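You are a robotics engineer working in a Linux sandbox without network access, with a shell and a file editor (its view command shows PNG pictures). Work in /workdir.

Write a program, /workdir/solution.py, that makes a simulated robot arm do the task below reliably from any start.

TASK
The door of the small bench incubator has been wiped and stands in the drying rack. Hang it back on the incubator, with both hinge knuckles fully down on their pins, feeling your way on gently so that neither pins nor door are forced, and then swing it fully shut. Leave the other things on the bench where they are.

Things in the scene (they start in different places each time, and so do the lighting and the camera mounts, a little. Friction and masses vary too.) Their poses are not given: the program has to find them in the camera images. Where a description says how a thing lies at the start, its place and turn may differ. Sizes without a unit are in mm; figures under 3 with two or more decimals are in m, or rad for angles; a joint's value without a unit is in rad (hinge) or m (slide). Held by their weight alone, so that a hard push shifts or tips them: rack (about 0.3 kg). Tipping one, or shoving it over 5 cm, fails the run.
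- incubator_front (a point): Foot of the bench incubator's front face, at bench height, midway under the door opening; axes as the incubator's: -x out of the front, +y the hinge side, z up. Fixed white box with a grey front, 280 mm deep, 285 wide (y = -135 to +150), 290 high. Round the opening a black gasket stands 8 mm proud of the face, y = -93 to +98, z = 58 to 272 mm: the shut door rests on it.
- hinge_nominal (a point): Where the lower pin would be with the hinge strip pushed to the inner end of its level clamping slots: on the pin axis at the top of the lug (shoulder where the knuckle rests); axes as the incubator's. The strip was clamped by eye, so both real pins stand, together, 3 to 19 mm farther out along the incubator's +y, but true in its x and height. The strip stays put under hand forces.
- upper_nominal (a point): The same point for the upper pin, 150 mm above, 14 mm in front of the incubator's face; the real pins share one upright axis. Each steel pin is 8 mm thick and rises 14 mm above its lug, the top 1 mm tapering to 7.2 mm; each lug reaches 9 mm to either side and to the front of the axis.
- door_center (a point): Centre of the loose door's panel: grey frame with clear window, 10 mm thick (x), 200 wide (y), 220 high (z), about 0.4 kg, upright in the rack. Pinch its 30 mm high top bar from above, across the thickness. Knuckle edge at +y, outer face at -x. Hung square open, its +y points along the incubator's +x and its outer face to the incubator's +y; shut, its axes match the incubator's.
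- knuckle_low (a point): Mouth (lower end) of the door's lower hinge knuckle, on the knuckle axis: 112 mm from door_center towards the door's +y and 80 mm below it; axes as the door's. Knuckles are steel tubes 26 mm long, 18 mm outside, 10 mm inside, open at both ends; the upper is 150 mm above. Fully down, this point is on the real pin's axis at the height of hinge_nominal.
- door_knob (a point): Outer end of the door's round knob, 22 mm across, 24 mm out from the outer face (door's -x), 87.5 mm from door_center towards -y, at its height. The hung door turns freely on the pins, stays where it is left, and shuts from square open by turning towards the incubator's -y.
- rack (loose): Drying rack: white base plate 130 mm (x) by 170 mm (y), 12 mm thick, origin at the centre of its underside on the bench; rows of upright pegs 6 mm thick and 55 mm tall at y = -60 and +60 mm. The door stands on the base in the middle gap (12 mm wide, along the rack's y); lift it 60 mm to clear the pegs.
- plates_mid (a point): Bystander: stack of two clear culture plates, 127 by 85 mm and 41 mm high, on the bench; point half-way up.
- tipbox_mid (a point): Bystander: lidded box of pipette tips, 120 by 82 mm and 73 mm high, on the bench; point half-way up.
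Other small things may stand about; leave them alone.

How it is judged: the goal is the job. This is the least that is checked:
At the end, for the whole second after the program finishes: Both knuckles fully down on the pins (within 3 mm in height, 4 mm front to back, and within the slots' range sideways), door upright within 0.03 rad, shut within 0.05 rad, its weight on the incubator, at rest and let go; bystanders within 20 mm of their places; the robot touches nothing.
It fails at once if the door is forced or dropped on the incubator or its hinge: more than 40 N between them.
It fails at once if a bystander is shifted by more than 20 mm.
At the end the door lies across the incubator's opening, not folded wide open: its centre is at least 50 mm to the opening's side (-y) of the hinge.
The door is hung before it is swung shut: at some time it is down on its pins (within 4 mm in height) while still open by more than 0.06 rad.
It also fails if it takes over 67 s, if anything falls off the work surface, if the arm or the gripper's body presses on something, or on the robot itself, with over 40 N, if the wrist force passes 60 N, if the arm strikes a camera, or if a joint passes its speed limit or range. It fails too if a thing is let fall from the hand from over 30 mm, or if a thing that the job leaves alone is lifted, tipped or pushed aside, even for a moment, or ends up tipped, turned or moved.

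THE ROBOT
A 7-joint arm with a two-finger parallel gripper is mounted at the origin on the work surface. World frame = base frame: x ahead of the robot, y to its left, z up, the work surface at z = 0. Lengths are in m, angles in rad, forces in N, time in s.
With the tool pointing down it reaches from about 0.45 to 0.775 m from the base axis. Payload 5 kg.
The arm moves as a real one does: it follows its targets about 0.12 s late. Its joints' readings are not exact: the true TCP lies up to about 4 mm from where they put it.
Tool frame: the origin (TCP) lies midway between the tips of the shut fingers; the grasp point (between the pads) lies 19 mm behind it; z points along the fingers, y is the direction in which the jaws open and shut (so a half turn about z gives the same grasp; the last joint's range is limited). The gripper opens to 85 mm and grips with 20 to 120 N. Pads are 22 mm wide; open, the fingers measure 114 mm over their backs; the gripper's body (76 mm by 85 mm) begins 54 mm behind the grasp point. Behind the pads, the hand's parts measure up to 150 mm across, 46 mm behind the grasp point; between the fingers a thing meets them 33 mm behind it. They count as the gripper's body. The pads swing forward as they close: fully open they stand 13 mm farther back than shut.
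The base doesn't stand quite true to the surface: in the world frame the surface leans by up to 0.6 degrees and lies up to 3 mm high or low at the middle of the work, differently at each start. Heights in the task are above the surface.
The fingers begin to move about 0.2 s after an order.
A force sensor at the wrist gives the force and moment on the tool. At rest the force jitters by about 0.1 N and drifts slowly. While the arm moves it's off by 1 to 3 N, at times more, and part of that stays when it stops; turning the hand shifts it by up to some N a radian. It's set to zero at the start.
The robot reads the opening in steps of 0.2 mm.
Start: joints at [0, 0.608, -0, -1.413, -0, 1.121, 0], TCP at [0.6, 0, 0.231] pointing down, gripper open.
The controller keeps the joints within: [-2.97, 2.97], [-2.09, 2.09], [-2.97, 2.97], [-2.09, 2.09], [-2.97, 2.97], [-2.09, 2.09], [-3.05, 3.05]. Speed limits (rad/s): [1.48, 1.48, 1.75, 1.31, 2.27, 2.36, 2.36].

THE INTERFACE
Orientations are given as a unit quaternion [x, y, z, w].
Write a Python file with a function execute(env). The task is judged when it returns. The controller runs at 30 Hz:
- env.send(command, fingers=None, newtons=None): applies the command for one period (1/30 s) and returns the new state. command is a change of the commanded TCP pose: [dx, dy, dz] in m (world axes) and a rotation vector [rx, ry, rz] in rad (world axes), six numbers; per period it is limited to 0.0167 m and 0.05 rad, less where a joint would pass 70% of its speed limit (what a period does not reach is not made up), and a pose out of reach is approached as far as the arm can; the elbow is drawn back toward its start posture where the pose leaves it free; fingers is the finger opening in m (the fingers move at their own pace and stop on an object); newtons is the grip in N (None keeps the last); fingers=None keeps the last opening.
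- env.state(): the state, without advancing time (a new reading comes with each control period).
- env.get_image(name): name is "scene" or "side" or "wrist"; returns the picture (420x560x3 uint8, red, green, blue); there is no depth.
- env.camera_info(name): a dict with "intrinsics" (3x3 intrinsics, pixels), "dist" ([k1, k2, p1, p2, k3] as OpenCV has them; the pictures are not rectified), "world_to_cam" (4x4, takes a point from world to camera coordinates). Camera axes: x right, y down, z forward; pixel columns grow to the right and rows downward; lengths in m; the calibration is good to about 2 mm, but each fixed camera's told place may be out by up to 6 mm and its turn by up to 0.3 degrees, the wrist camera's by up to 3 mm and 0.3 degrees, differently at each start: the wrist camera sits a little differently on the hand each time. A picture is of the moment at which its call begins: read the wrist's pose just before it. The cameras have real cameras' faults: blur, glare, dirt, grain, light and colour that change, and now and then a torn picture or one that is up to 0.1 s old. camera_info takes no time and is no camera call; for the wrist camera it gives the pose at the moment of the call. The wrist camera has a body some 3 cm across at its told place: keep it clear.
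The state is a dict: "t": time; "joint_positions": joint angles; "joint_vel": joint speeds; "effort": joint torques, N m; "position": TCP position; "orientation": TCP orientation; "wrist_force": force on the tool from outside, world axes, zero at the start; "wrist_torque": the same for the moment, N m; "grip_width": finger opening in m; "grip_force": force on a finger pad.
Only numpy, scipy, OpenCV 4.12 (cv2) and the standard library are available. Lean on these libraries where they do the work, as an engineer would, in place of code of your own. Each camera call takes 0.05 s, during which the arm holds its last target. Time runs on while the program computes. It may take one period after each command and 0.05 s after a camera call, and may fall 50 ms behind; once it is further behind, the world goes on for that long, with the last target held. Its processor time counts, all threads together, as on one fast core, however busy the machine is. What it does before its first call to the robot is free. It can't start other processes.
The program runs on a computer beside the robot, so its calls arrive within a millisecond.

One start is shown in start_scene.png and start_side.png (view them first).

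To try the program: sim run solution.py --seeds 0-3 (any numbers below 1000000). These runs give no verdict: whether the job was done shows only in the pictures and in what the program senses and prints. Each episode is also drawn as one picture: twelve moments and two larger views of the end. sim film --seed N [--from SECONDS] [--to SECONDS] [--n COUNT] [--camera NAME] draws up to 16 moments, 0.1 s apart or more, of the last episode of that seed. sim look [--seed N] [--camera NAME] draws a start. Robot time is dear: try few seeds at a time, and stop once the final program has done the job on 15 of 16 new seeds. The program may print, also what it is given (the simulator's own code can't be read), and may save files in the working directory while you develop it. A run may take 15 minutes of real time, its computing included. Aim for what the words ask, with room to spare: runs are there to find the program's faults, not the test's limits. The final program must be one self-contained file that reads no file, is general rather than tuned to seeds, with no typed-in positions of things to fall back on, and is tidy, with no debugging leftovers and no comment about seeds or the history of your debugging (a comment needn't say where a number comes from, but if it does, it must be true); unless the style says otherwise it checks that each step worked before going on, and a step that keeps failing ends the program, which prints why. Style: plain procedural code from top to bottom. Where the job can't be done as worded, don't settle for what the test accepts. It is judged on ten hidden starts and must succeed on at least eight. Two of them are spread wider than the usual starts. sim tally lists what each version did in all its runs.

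View /workdir/start_scene.png

View /workdir/start_side.png

```bash
cd /workdir; ls -la; sim --help; sim run --help; sim look --help; sim film --help; nproc; python3 -V
```

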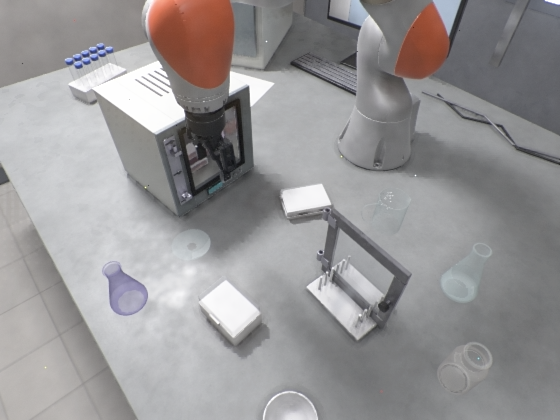

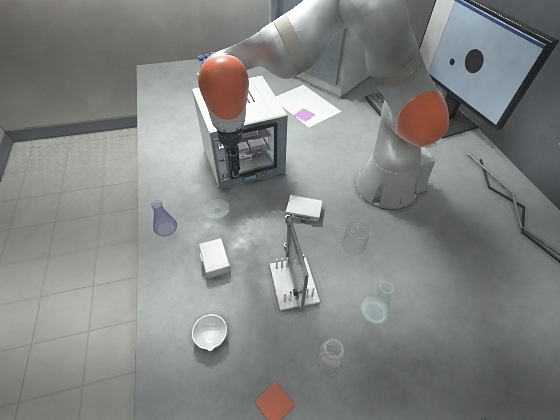

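```text
total 552
drwxr-xr-x  3 agent agent   4096 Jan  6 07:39 .
drwxr-xr-x 23 root  root    4096 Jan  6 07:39 ..
drwxr-xr-x  2 agent agent   4096 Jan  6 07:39 pics
-rw-r--r--  1 agent agent 275394 Jan  1  1970 start_scene.png
-rw-r--r--  1 agent agent 271615 Jan  1  1970 start_side.png
usage: sim [-h] {run,look,film,tally} ...

positional arguments:
  {run,look,film,tally}

options:
  -h, --help            show this help message and exit
usage: sim run [-h] [--seeds SEEDS] [--film] program

positional arguments:
  program

options:
  -h, --help     show this help message and exit
  --seeds SEEDS
  --film
usage: sim look [-h] [--seed SEED] [--camera CAMERA]

options:
  -h, --help       show this help message and exit
  --seed SEED
  --camera CAMERA
usage: sim film [-h] [--seed SEED] [--from START] [--to STOP] [--n N]
                [--camera CAMERA]

options:
  -h, --help       show this help message and exit
  --seed SEED
  --from START
  --to STOP
  --n N
  --camera CAMERA
4
Python 3.13.15
```

```bash
cd /workdir; mkdir -p d; cat > probe.py <<'E'
import numpy as np, cv2, pickle, time, os
def execute(env):
    np.set_printoptions(precision=4,suppress=True)
    out={}
    print(env.state())
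    for n in ['scene','side','wrist']:
        ci=env.camera_info(n); im=env.get_image(n)
        out[n]=(im,ci)
        print(n,ci, np.linalg.inv(ci['world_to_cam']))
    out['state']=env.state()
    k=len([f for f in os.listdir('/workdir/d') if f.startswith('p')])
    pickle.dump(out,open(f'/workdir/d/p{k}.pkl','wb'))
E
time sim run probe.py --seeds 0; ls d pics; sim look --seed 1; sim tally
```

```text
seed 0: ran (1.45 s)
  peaks (forces smoothed over 0.04 s; joint_speed as a share of its limit): {'wrist_N': 0.02, 'joint_speed': 0.0}
  printed:
    {'t': 0.0, 'joint_positions': array([-0.    ,  0.6078,  0.    , -1.4132, -0.    ,  1.1206,  0.    ]), 'joint_vel': array([-0.0018, -0.0006, -0.0015,  0.0001,  0.0007,  0.0025,  0.0002]), 'effort': array([ -0.331 , -58.0312,  -0.6084,  23.9777,  -0.6595,  -0.0134,
             0.008 ]), 'position': array([0.6   , 0.    , 0.2313]), 'orientation': array([ 1., -0.,  0., -0.]), 'wrist_force': array([0., 0., 0.]), 'wrist_torque': array([-0.0035, -0.0023, -0.0053]), 'grip_force': 0.0, 'grip_width': 0.085332}
    scene {'intrinsics': array([[378.2362,   0.    , 281.32  ],
           [  0.    , 377.8512, 210.3925],
           [  0.    ,   0.    ,   1.    ]]), 'dist': array([-0.0533,  0.0613,  0.0001,  0.0002, -0.0203]), 'world_to_cam': array([[-0.754 ,  0.6568,  0.0117,  0.2792],
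           [ 0.5071,  0.5933, -0.6252, -0.2504],
           [-0.4176, -0.4654, -0.7804,  1.2837],
           [ 0.    ,  0.    ,  0.    ,  1.    ]])} [[-0.754   0.5071 -0.4176  0.8735]
     [ 0.6568  0.5933 -0.4654  0.5626]
     [ 0.0117 -0.6252 -0.7804  0.8419]
     [ 0.      0.      0.      1.    ]]
    side {'intrinsics': array([[353.85 ,   0.   , 271.45 ],
           [  0.   , 353.85 , 213.175],
           [  0.   ,   0.   ,   1.   ]]), 'dist': array([0.0579, 0.    , 0.    , 0.    , 0.    ]), 'world_to_cam': array([[-0.9824,  0.1863,  0.0162,  0.4806],
           [ 0.1325,  0.7547, -0.6425, -0.0709],
           [-0.1319, -0.6291, -0.7661,  1.4107],
           [ 0.    ,  0.    ,  0.    ,  1.    ]])} [[-0.9824  0.1325 -0.1319  0.6676]
     [ 0.1863  0.7547 -0.6291  0.8513]
     [ 0.0162 -0.6425 -0.7661  1.0274]
     [ 0.      0.      0.      1.    ]]
    wrist {'intrinsics': array([[204.6445,   0.    , 288.8618],
           [  0.    , 204.2639, 214.475 ],
           [  0.    ,   0.    ,   1.    ]]), 'dist': array([0., 0., 0., 0., 0.]), 'world_to_cam': array([[ 0.0001, -1.    ,  0.0002, -0.0082],
           [-0.9563, -0.    ,  0.2922,  0.5358],
           [-0.2922, -0.0002, -0.9563,  0.5545],
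           [ 0.    ,  0.    ,  0.    ,  1.    ]])} [[ 0.0001 -0.9563 -0.2922  0.6745]
     [-1.     -0.     -0.0002 -0.008 ]
     [ 0.0002  0.2922 -0.9563  0.3737]
     [ 0.      0.      0.      1.    ]]
1 run
d:
p0.pkl

pics:
picture: /workdir/pics/look_1.png
version 1, probe.py: 1 runs, on seeds 0; peak wrist force 0 N, highest fall 0 mm, largest shift of a thing to be left alone 0 mm
The program as it stands hasn't run.

real	0m7.424s
user	0m0.025s
sys	0m0.017s
```

```bash
cd /workdir; for s in 1 2 3 4 5 6; do sim look --seed $s; done; sim look --seed 1 --camera wrist; ls pics; python3 -c "
import cv2,glob
for f in glob.glob('pics/*'): print(f,cv2.imread(f).shape)
import pickle
o=pickle.load(open('d/p0.pkl','rb'))
import numpy as np
cv2.imwrite('d/a.png',cv2.resize(o['wrist'][0][...,::-1],None,fx=2,fy=2,interpolation=cv2.INTER_CUBIC))
cv2.imwrite('d/b.png',cv2.resize(o['scene'][0][...,::-1],None,fx=3,fy=3,interpolation=cv2.INTER_CUBIC))
"
```

View /workdir/d/a.png

View /workdir/d/b.png

```text
picture: /workdir/pics/look_2.png
picture: /workdir/pics/look_3.png
picture: /workdir/pics/look_4.png
picture: /workdir/pics/look_5.png
picture: /workdir/pics/look_6.png
picture: /workdir/pics/look_7.png
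picture: /workdir/pics/look_8.png
look_1.png
look_2.png
look_3.png
look_4.png
look_5.png
look_6.png
look_7.png
look_8.png
pics/look_5.png (420, 560, 3)
pics/look_8.png (420, 560, 3)
pics/look_4.png (420, 560, 3)
pics/look_3.png (420, 560, 3)
pics/look_6.png (420, 560, 3)
pics/look_7.png (420, 560, 3)
pics/look_1.png (420, 560, 3)
pics/look_2.png (420, 560, 3)
```

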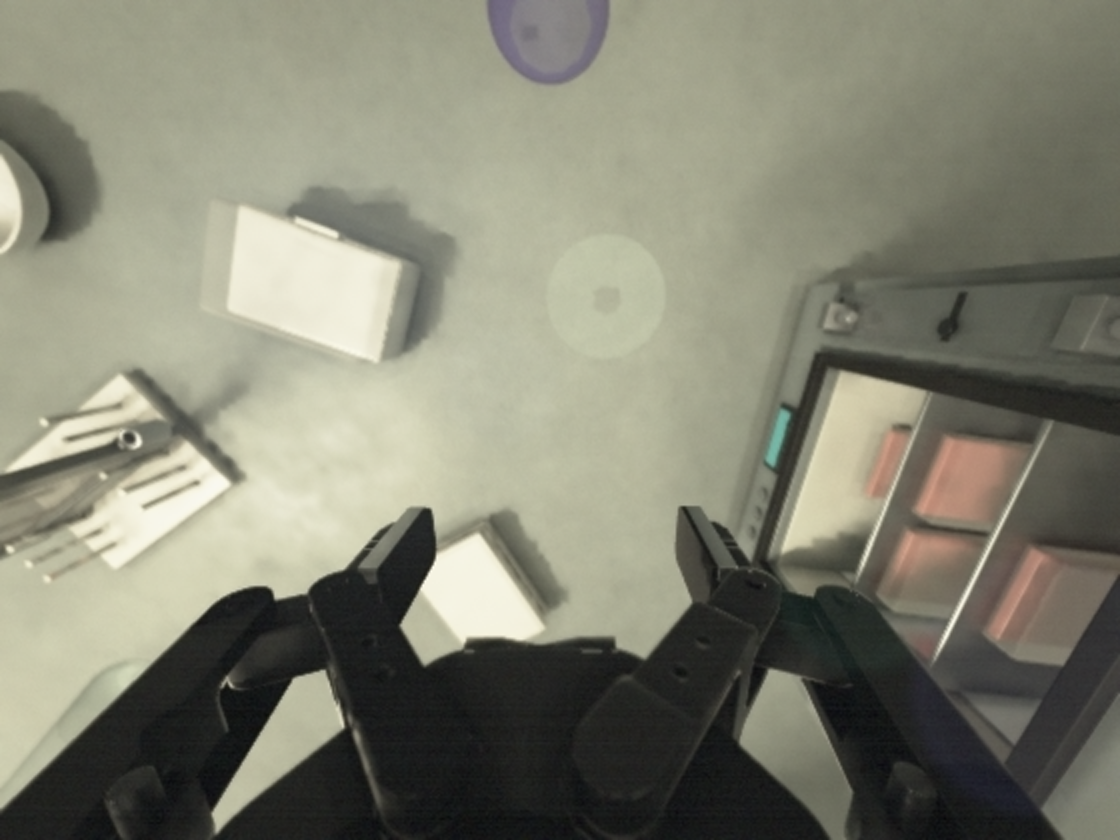

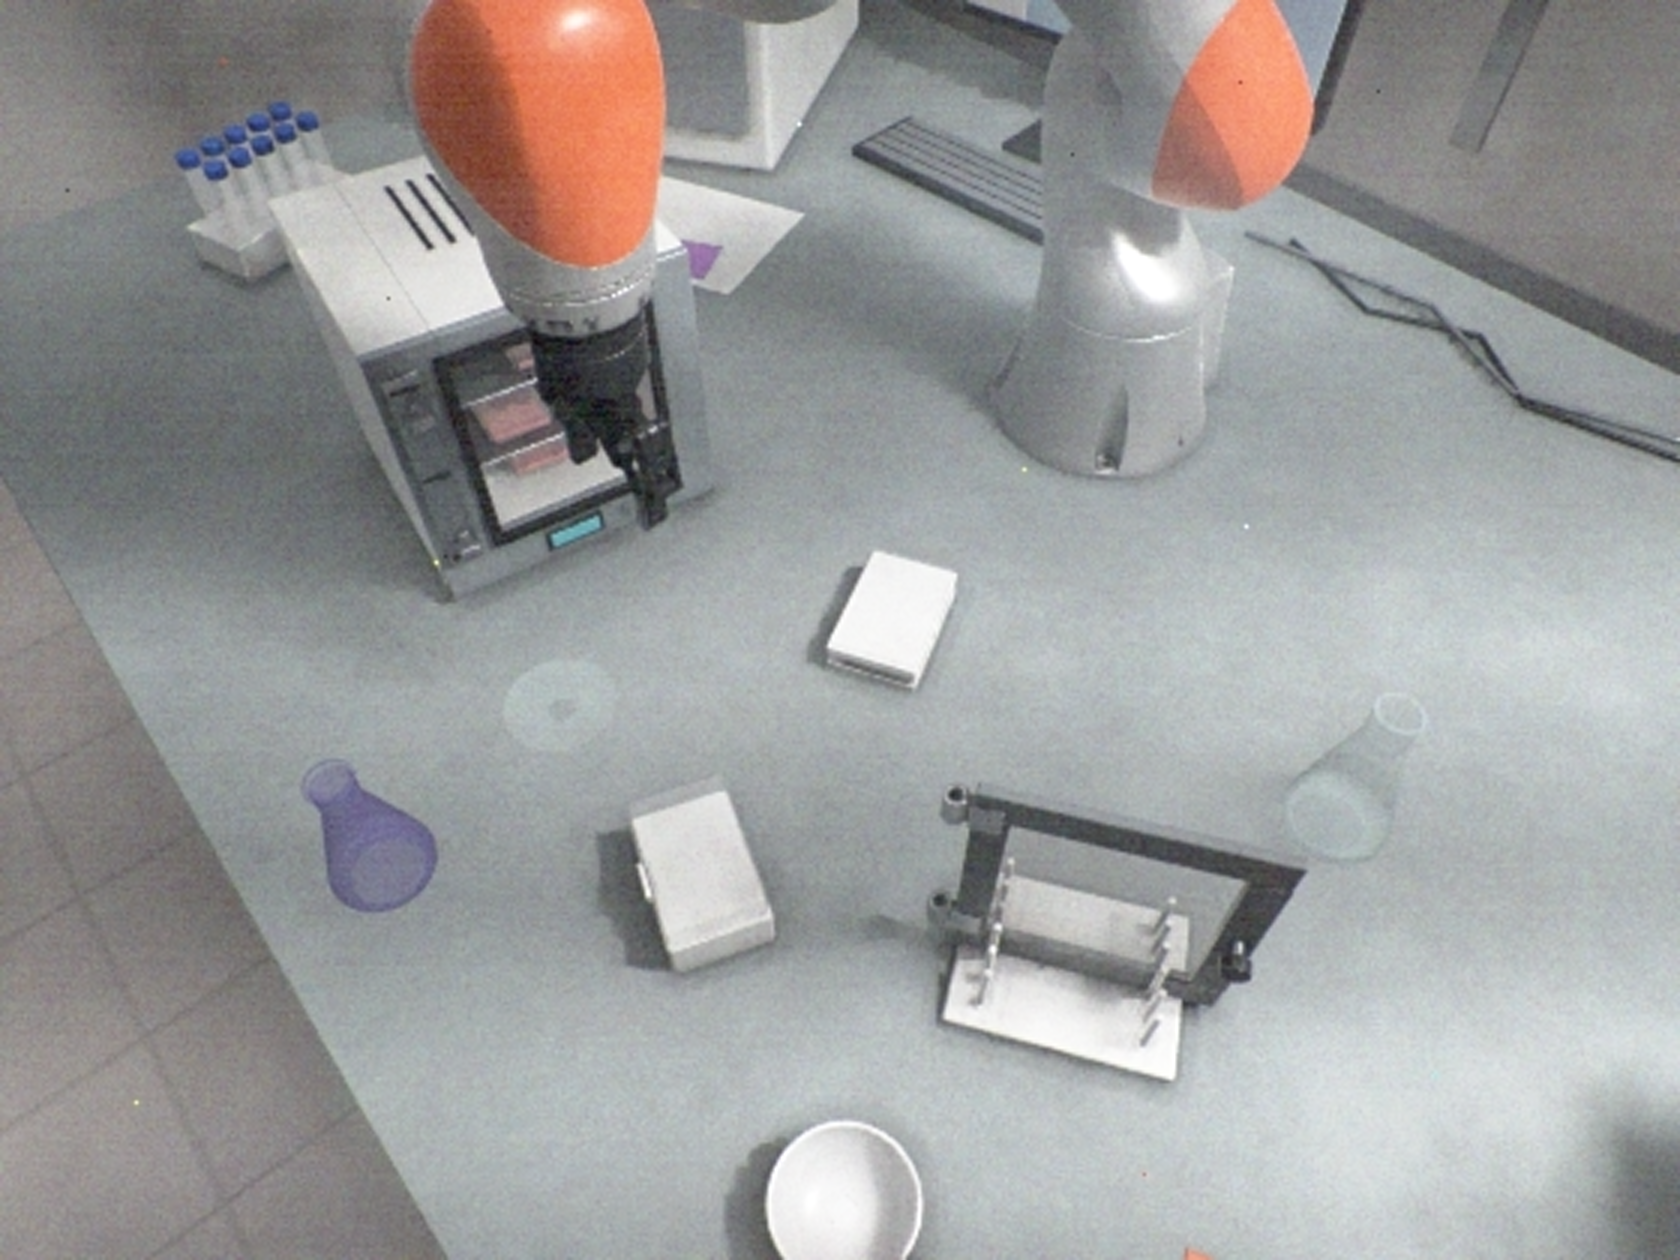

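```bash
cd /workdir; python3 -c "
import cv2,numpy as np
I=[cv2.imread(f'pics/look_{i}.png') for i in range(2,8)]
cv2.imwrite('d/a.png',np.vstack([np.hstack(I[:3]),np.hstack(I[3:])]))
"
```

View /workdir/d/a.png

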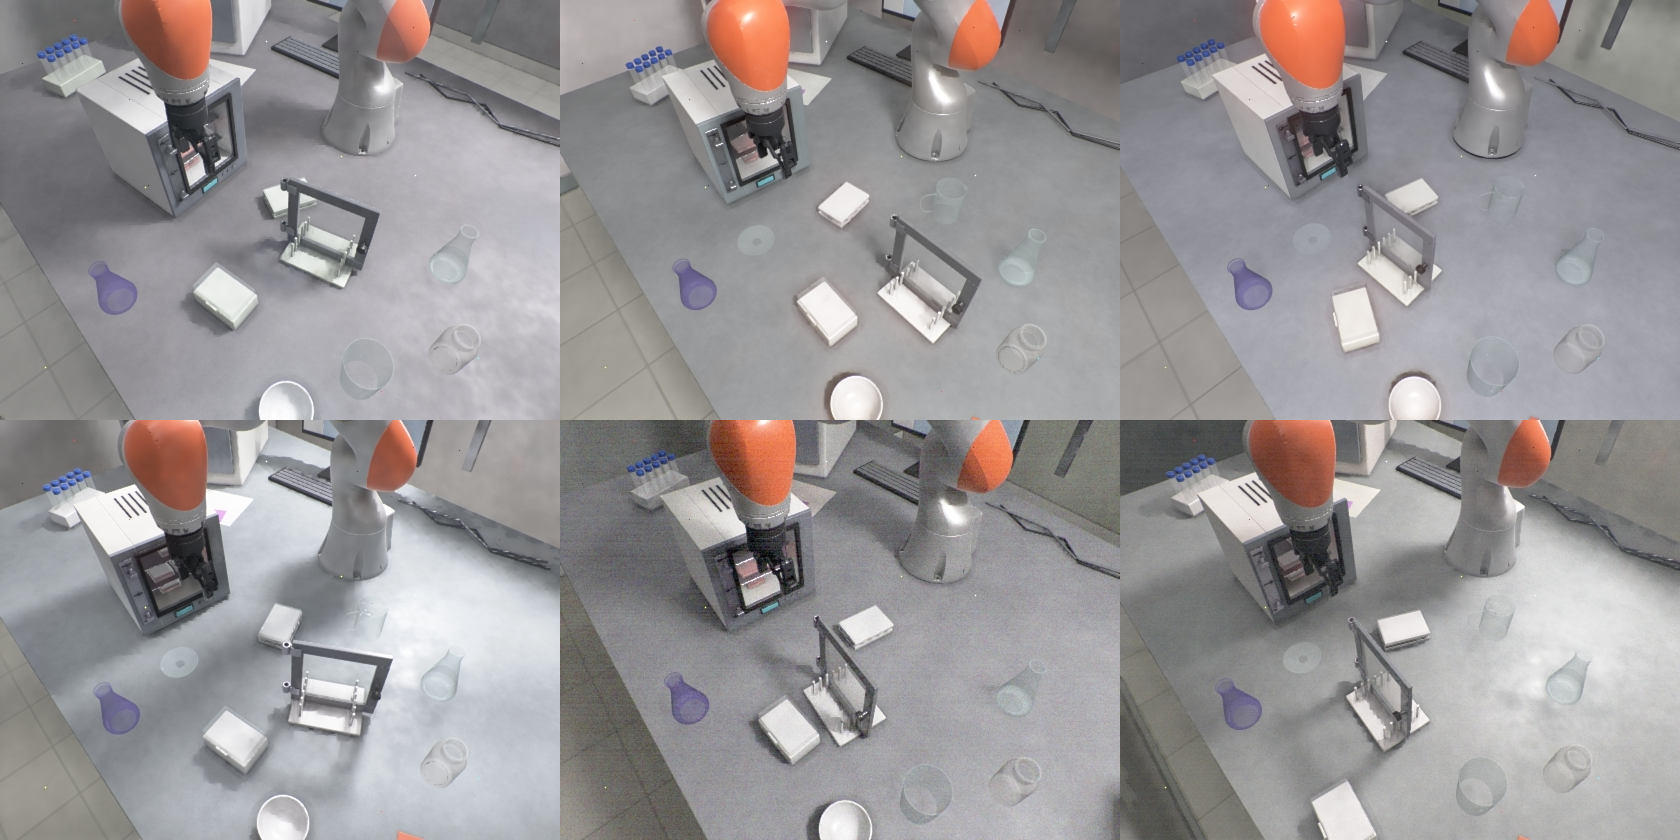

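```bash
cd /workdir; cat > dev.py <<'E'
import numpy as np, cv2, pickle
np.set_printoptions(precision=4,suppress=True,linewidth=160)
def ray(ci,uv):
    p=cv2.undistortPoints(np.array([[uv]],float),ci['intrinsics'],ci['dist'])[0,0]
    T=np.linalg.inv(ci['world_to_cam']); return T[:3,3],T[:3,:3]@np.r_[p,1]
def atz(ci,uv,z):
    o,d=ray(ci,uv); return o+d*(z-o[2])/d[2]
def show(ims,fn='d/a.png',s=1,cols=2):
    ims=[cv2.resize(i[...,::-1] if i.ndim==3 else cv2.cvtColor(i,cv2.COLOR_GRAY2BGR),None,fx=s,fy=s,interpolation=cv2.INTER_CUBIC) for i in ims]
    while len(ims)%cols: ims.append(ims[0]*0)
    cv2.imwrite(fn,np.vstack([np.hstack(ims[i:i+cols]) for i in range(0,len(ims),cols)]))
E
python3 -c "
from dev import *
o=pickle.load(open('d/p0.pkl','rb'));ci=o['scene'][1]
for uv,z in [((497,545),.058),((680,490),.058),((437,360),.272),((978,787),.232),((1305,870),.232)]: print(atz(ci,np.array(uv)/3,z))
"
```

```text
[ 0.6343 -0.1962  0.058 ]
[ 0.4597 -0.144   0.058 ]
[ 0.6332 -0.1982  0.272 ]
[0.5654 0.3468 0.232 ]
[0.458  0.5155 0.232 ]
```

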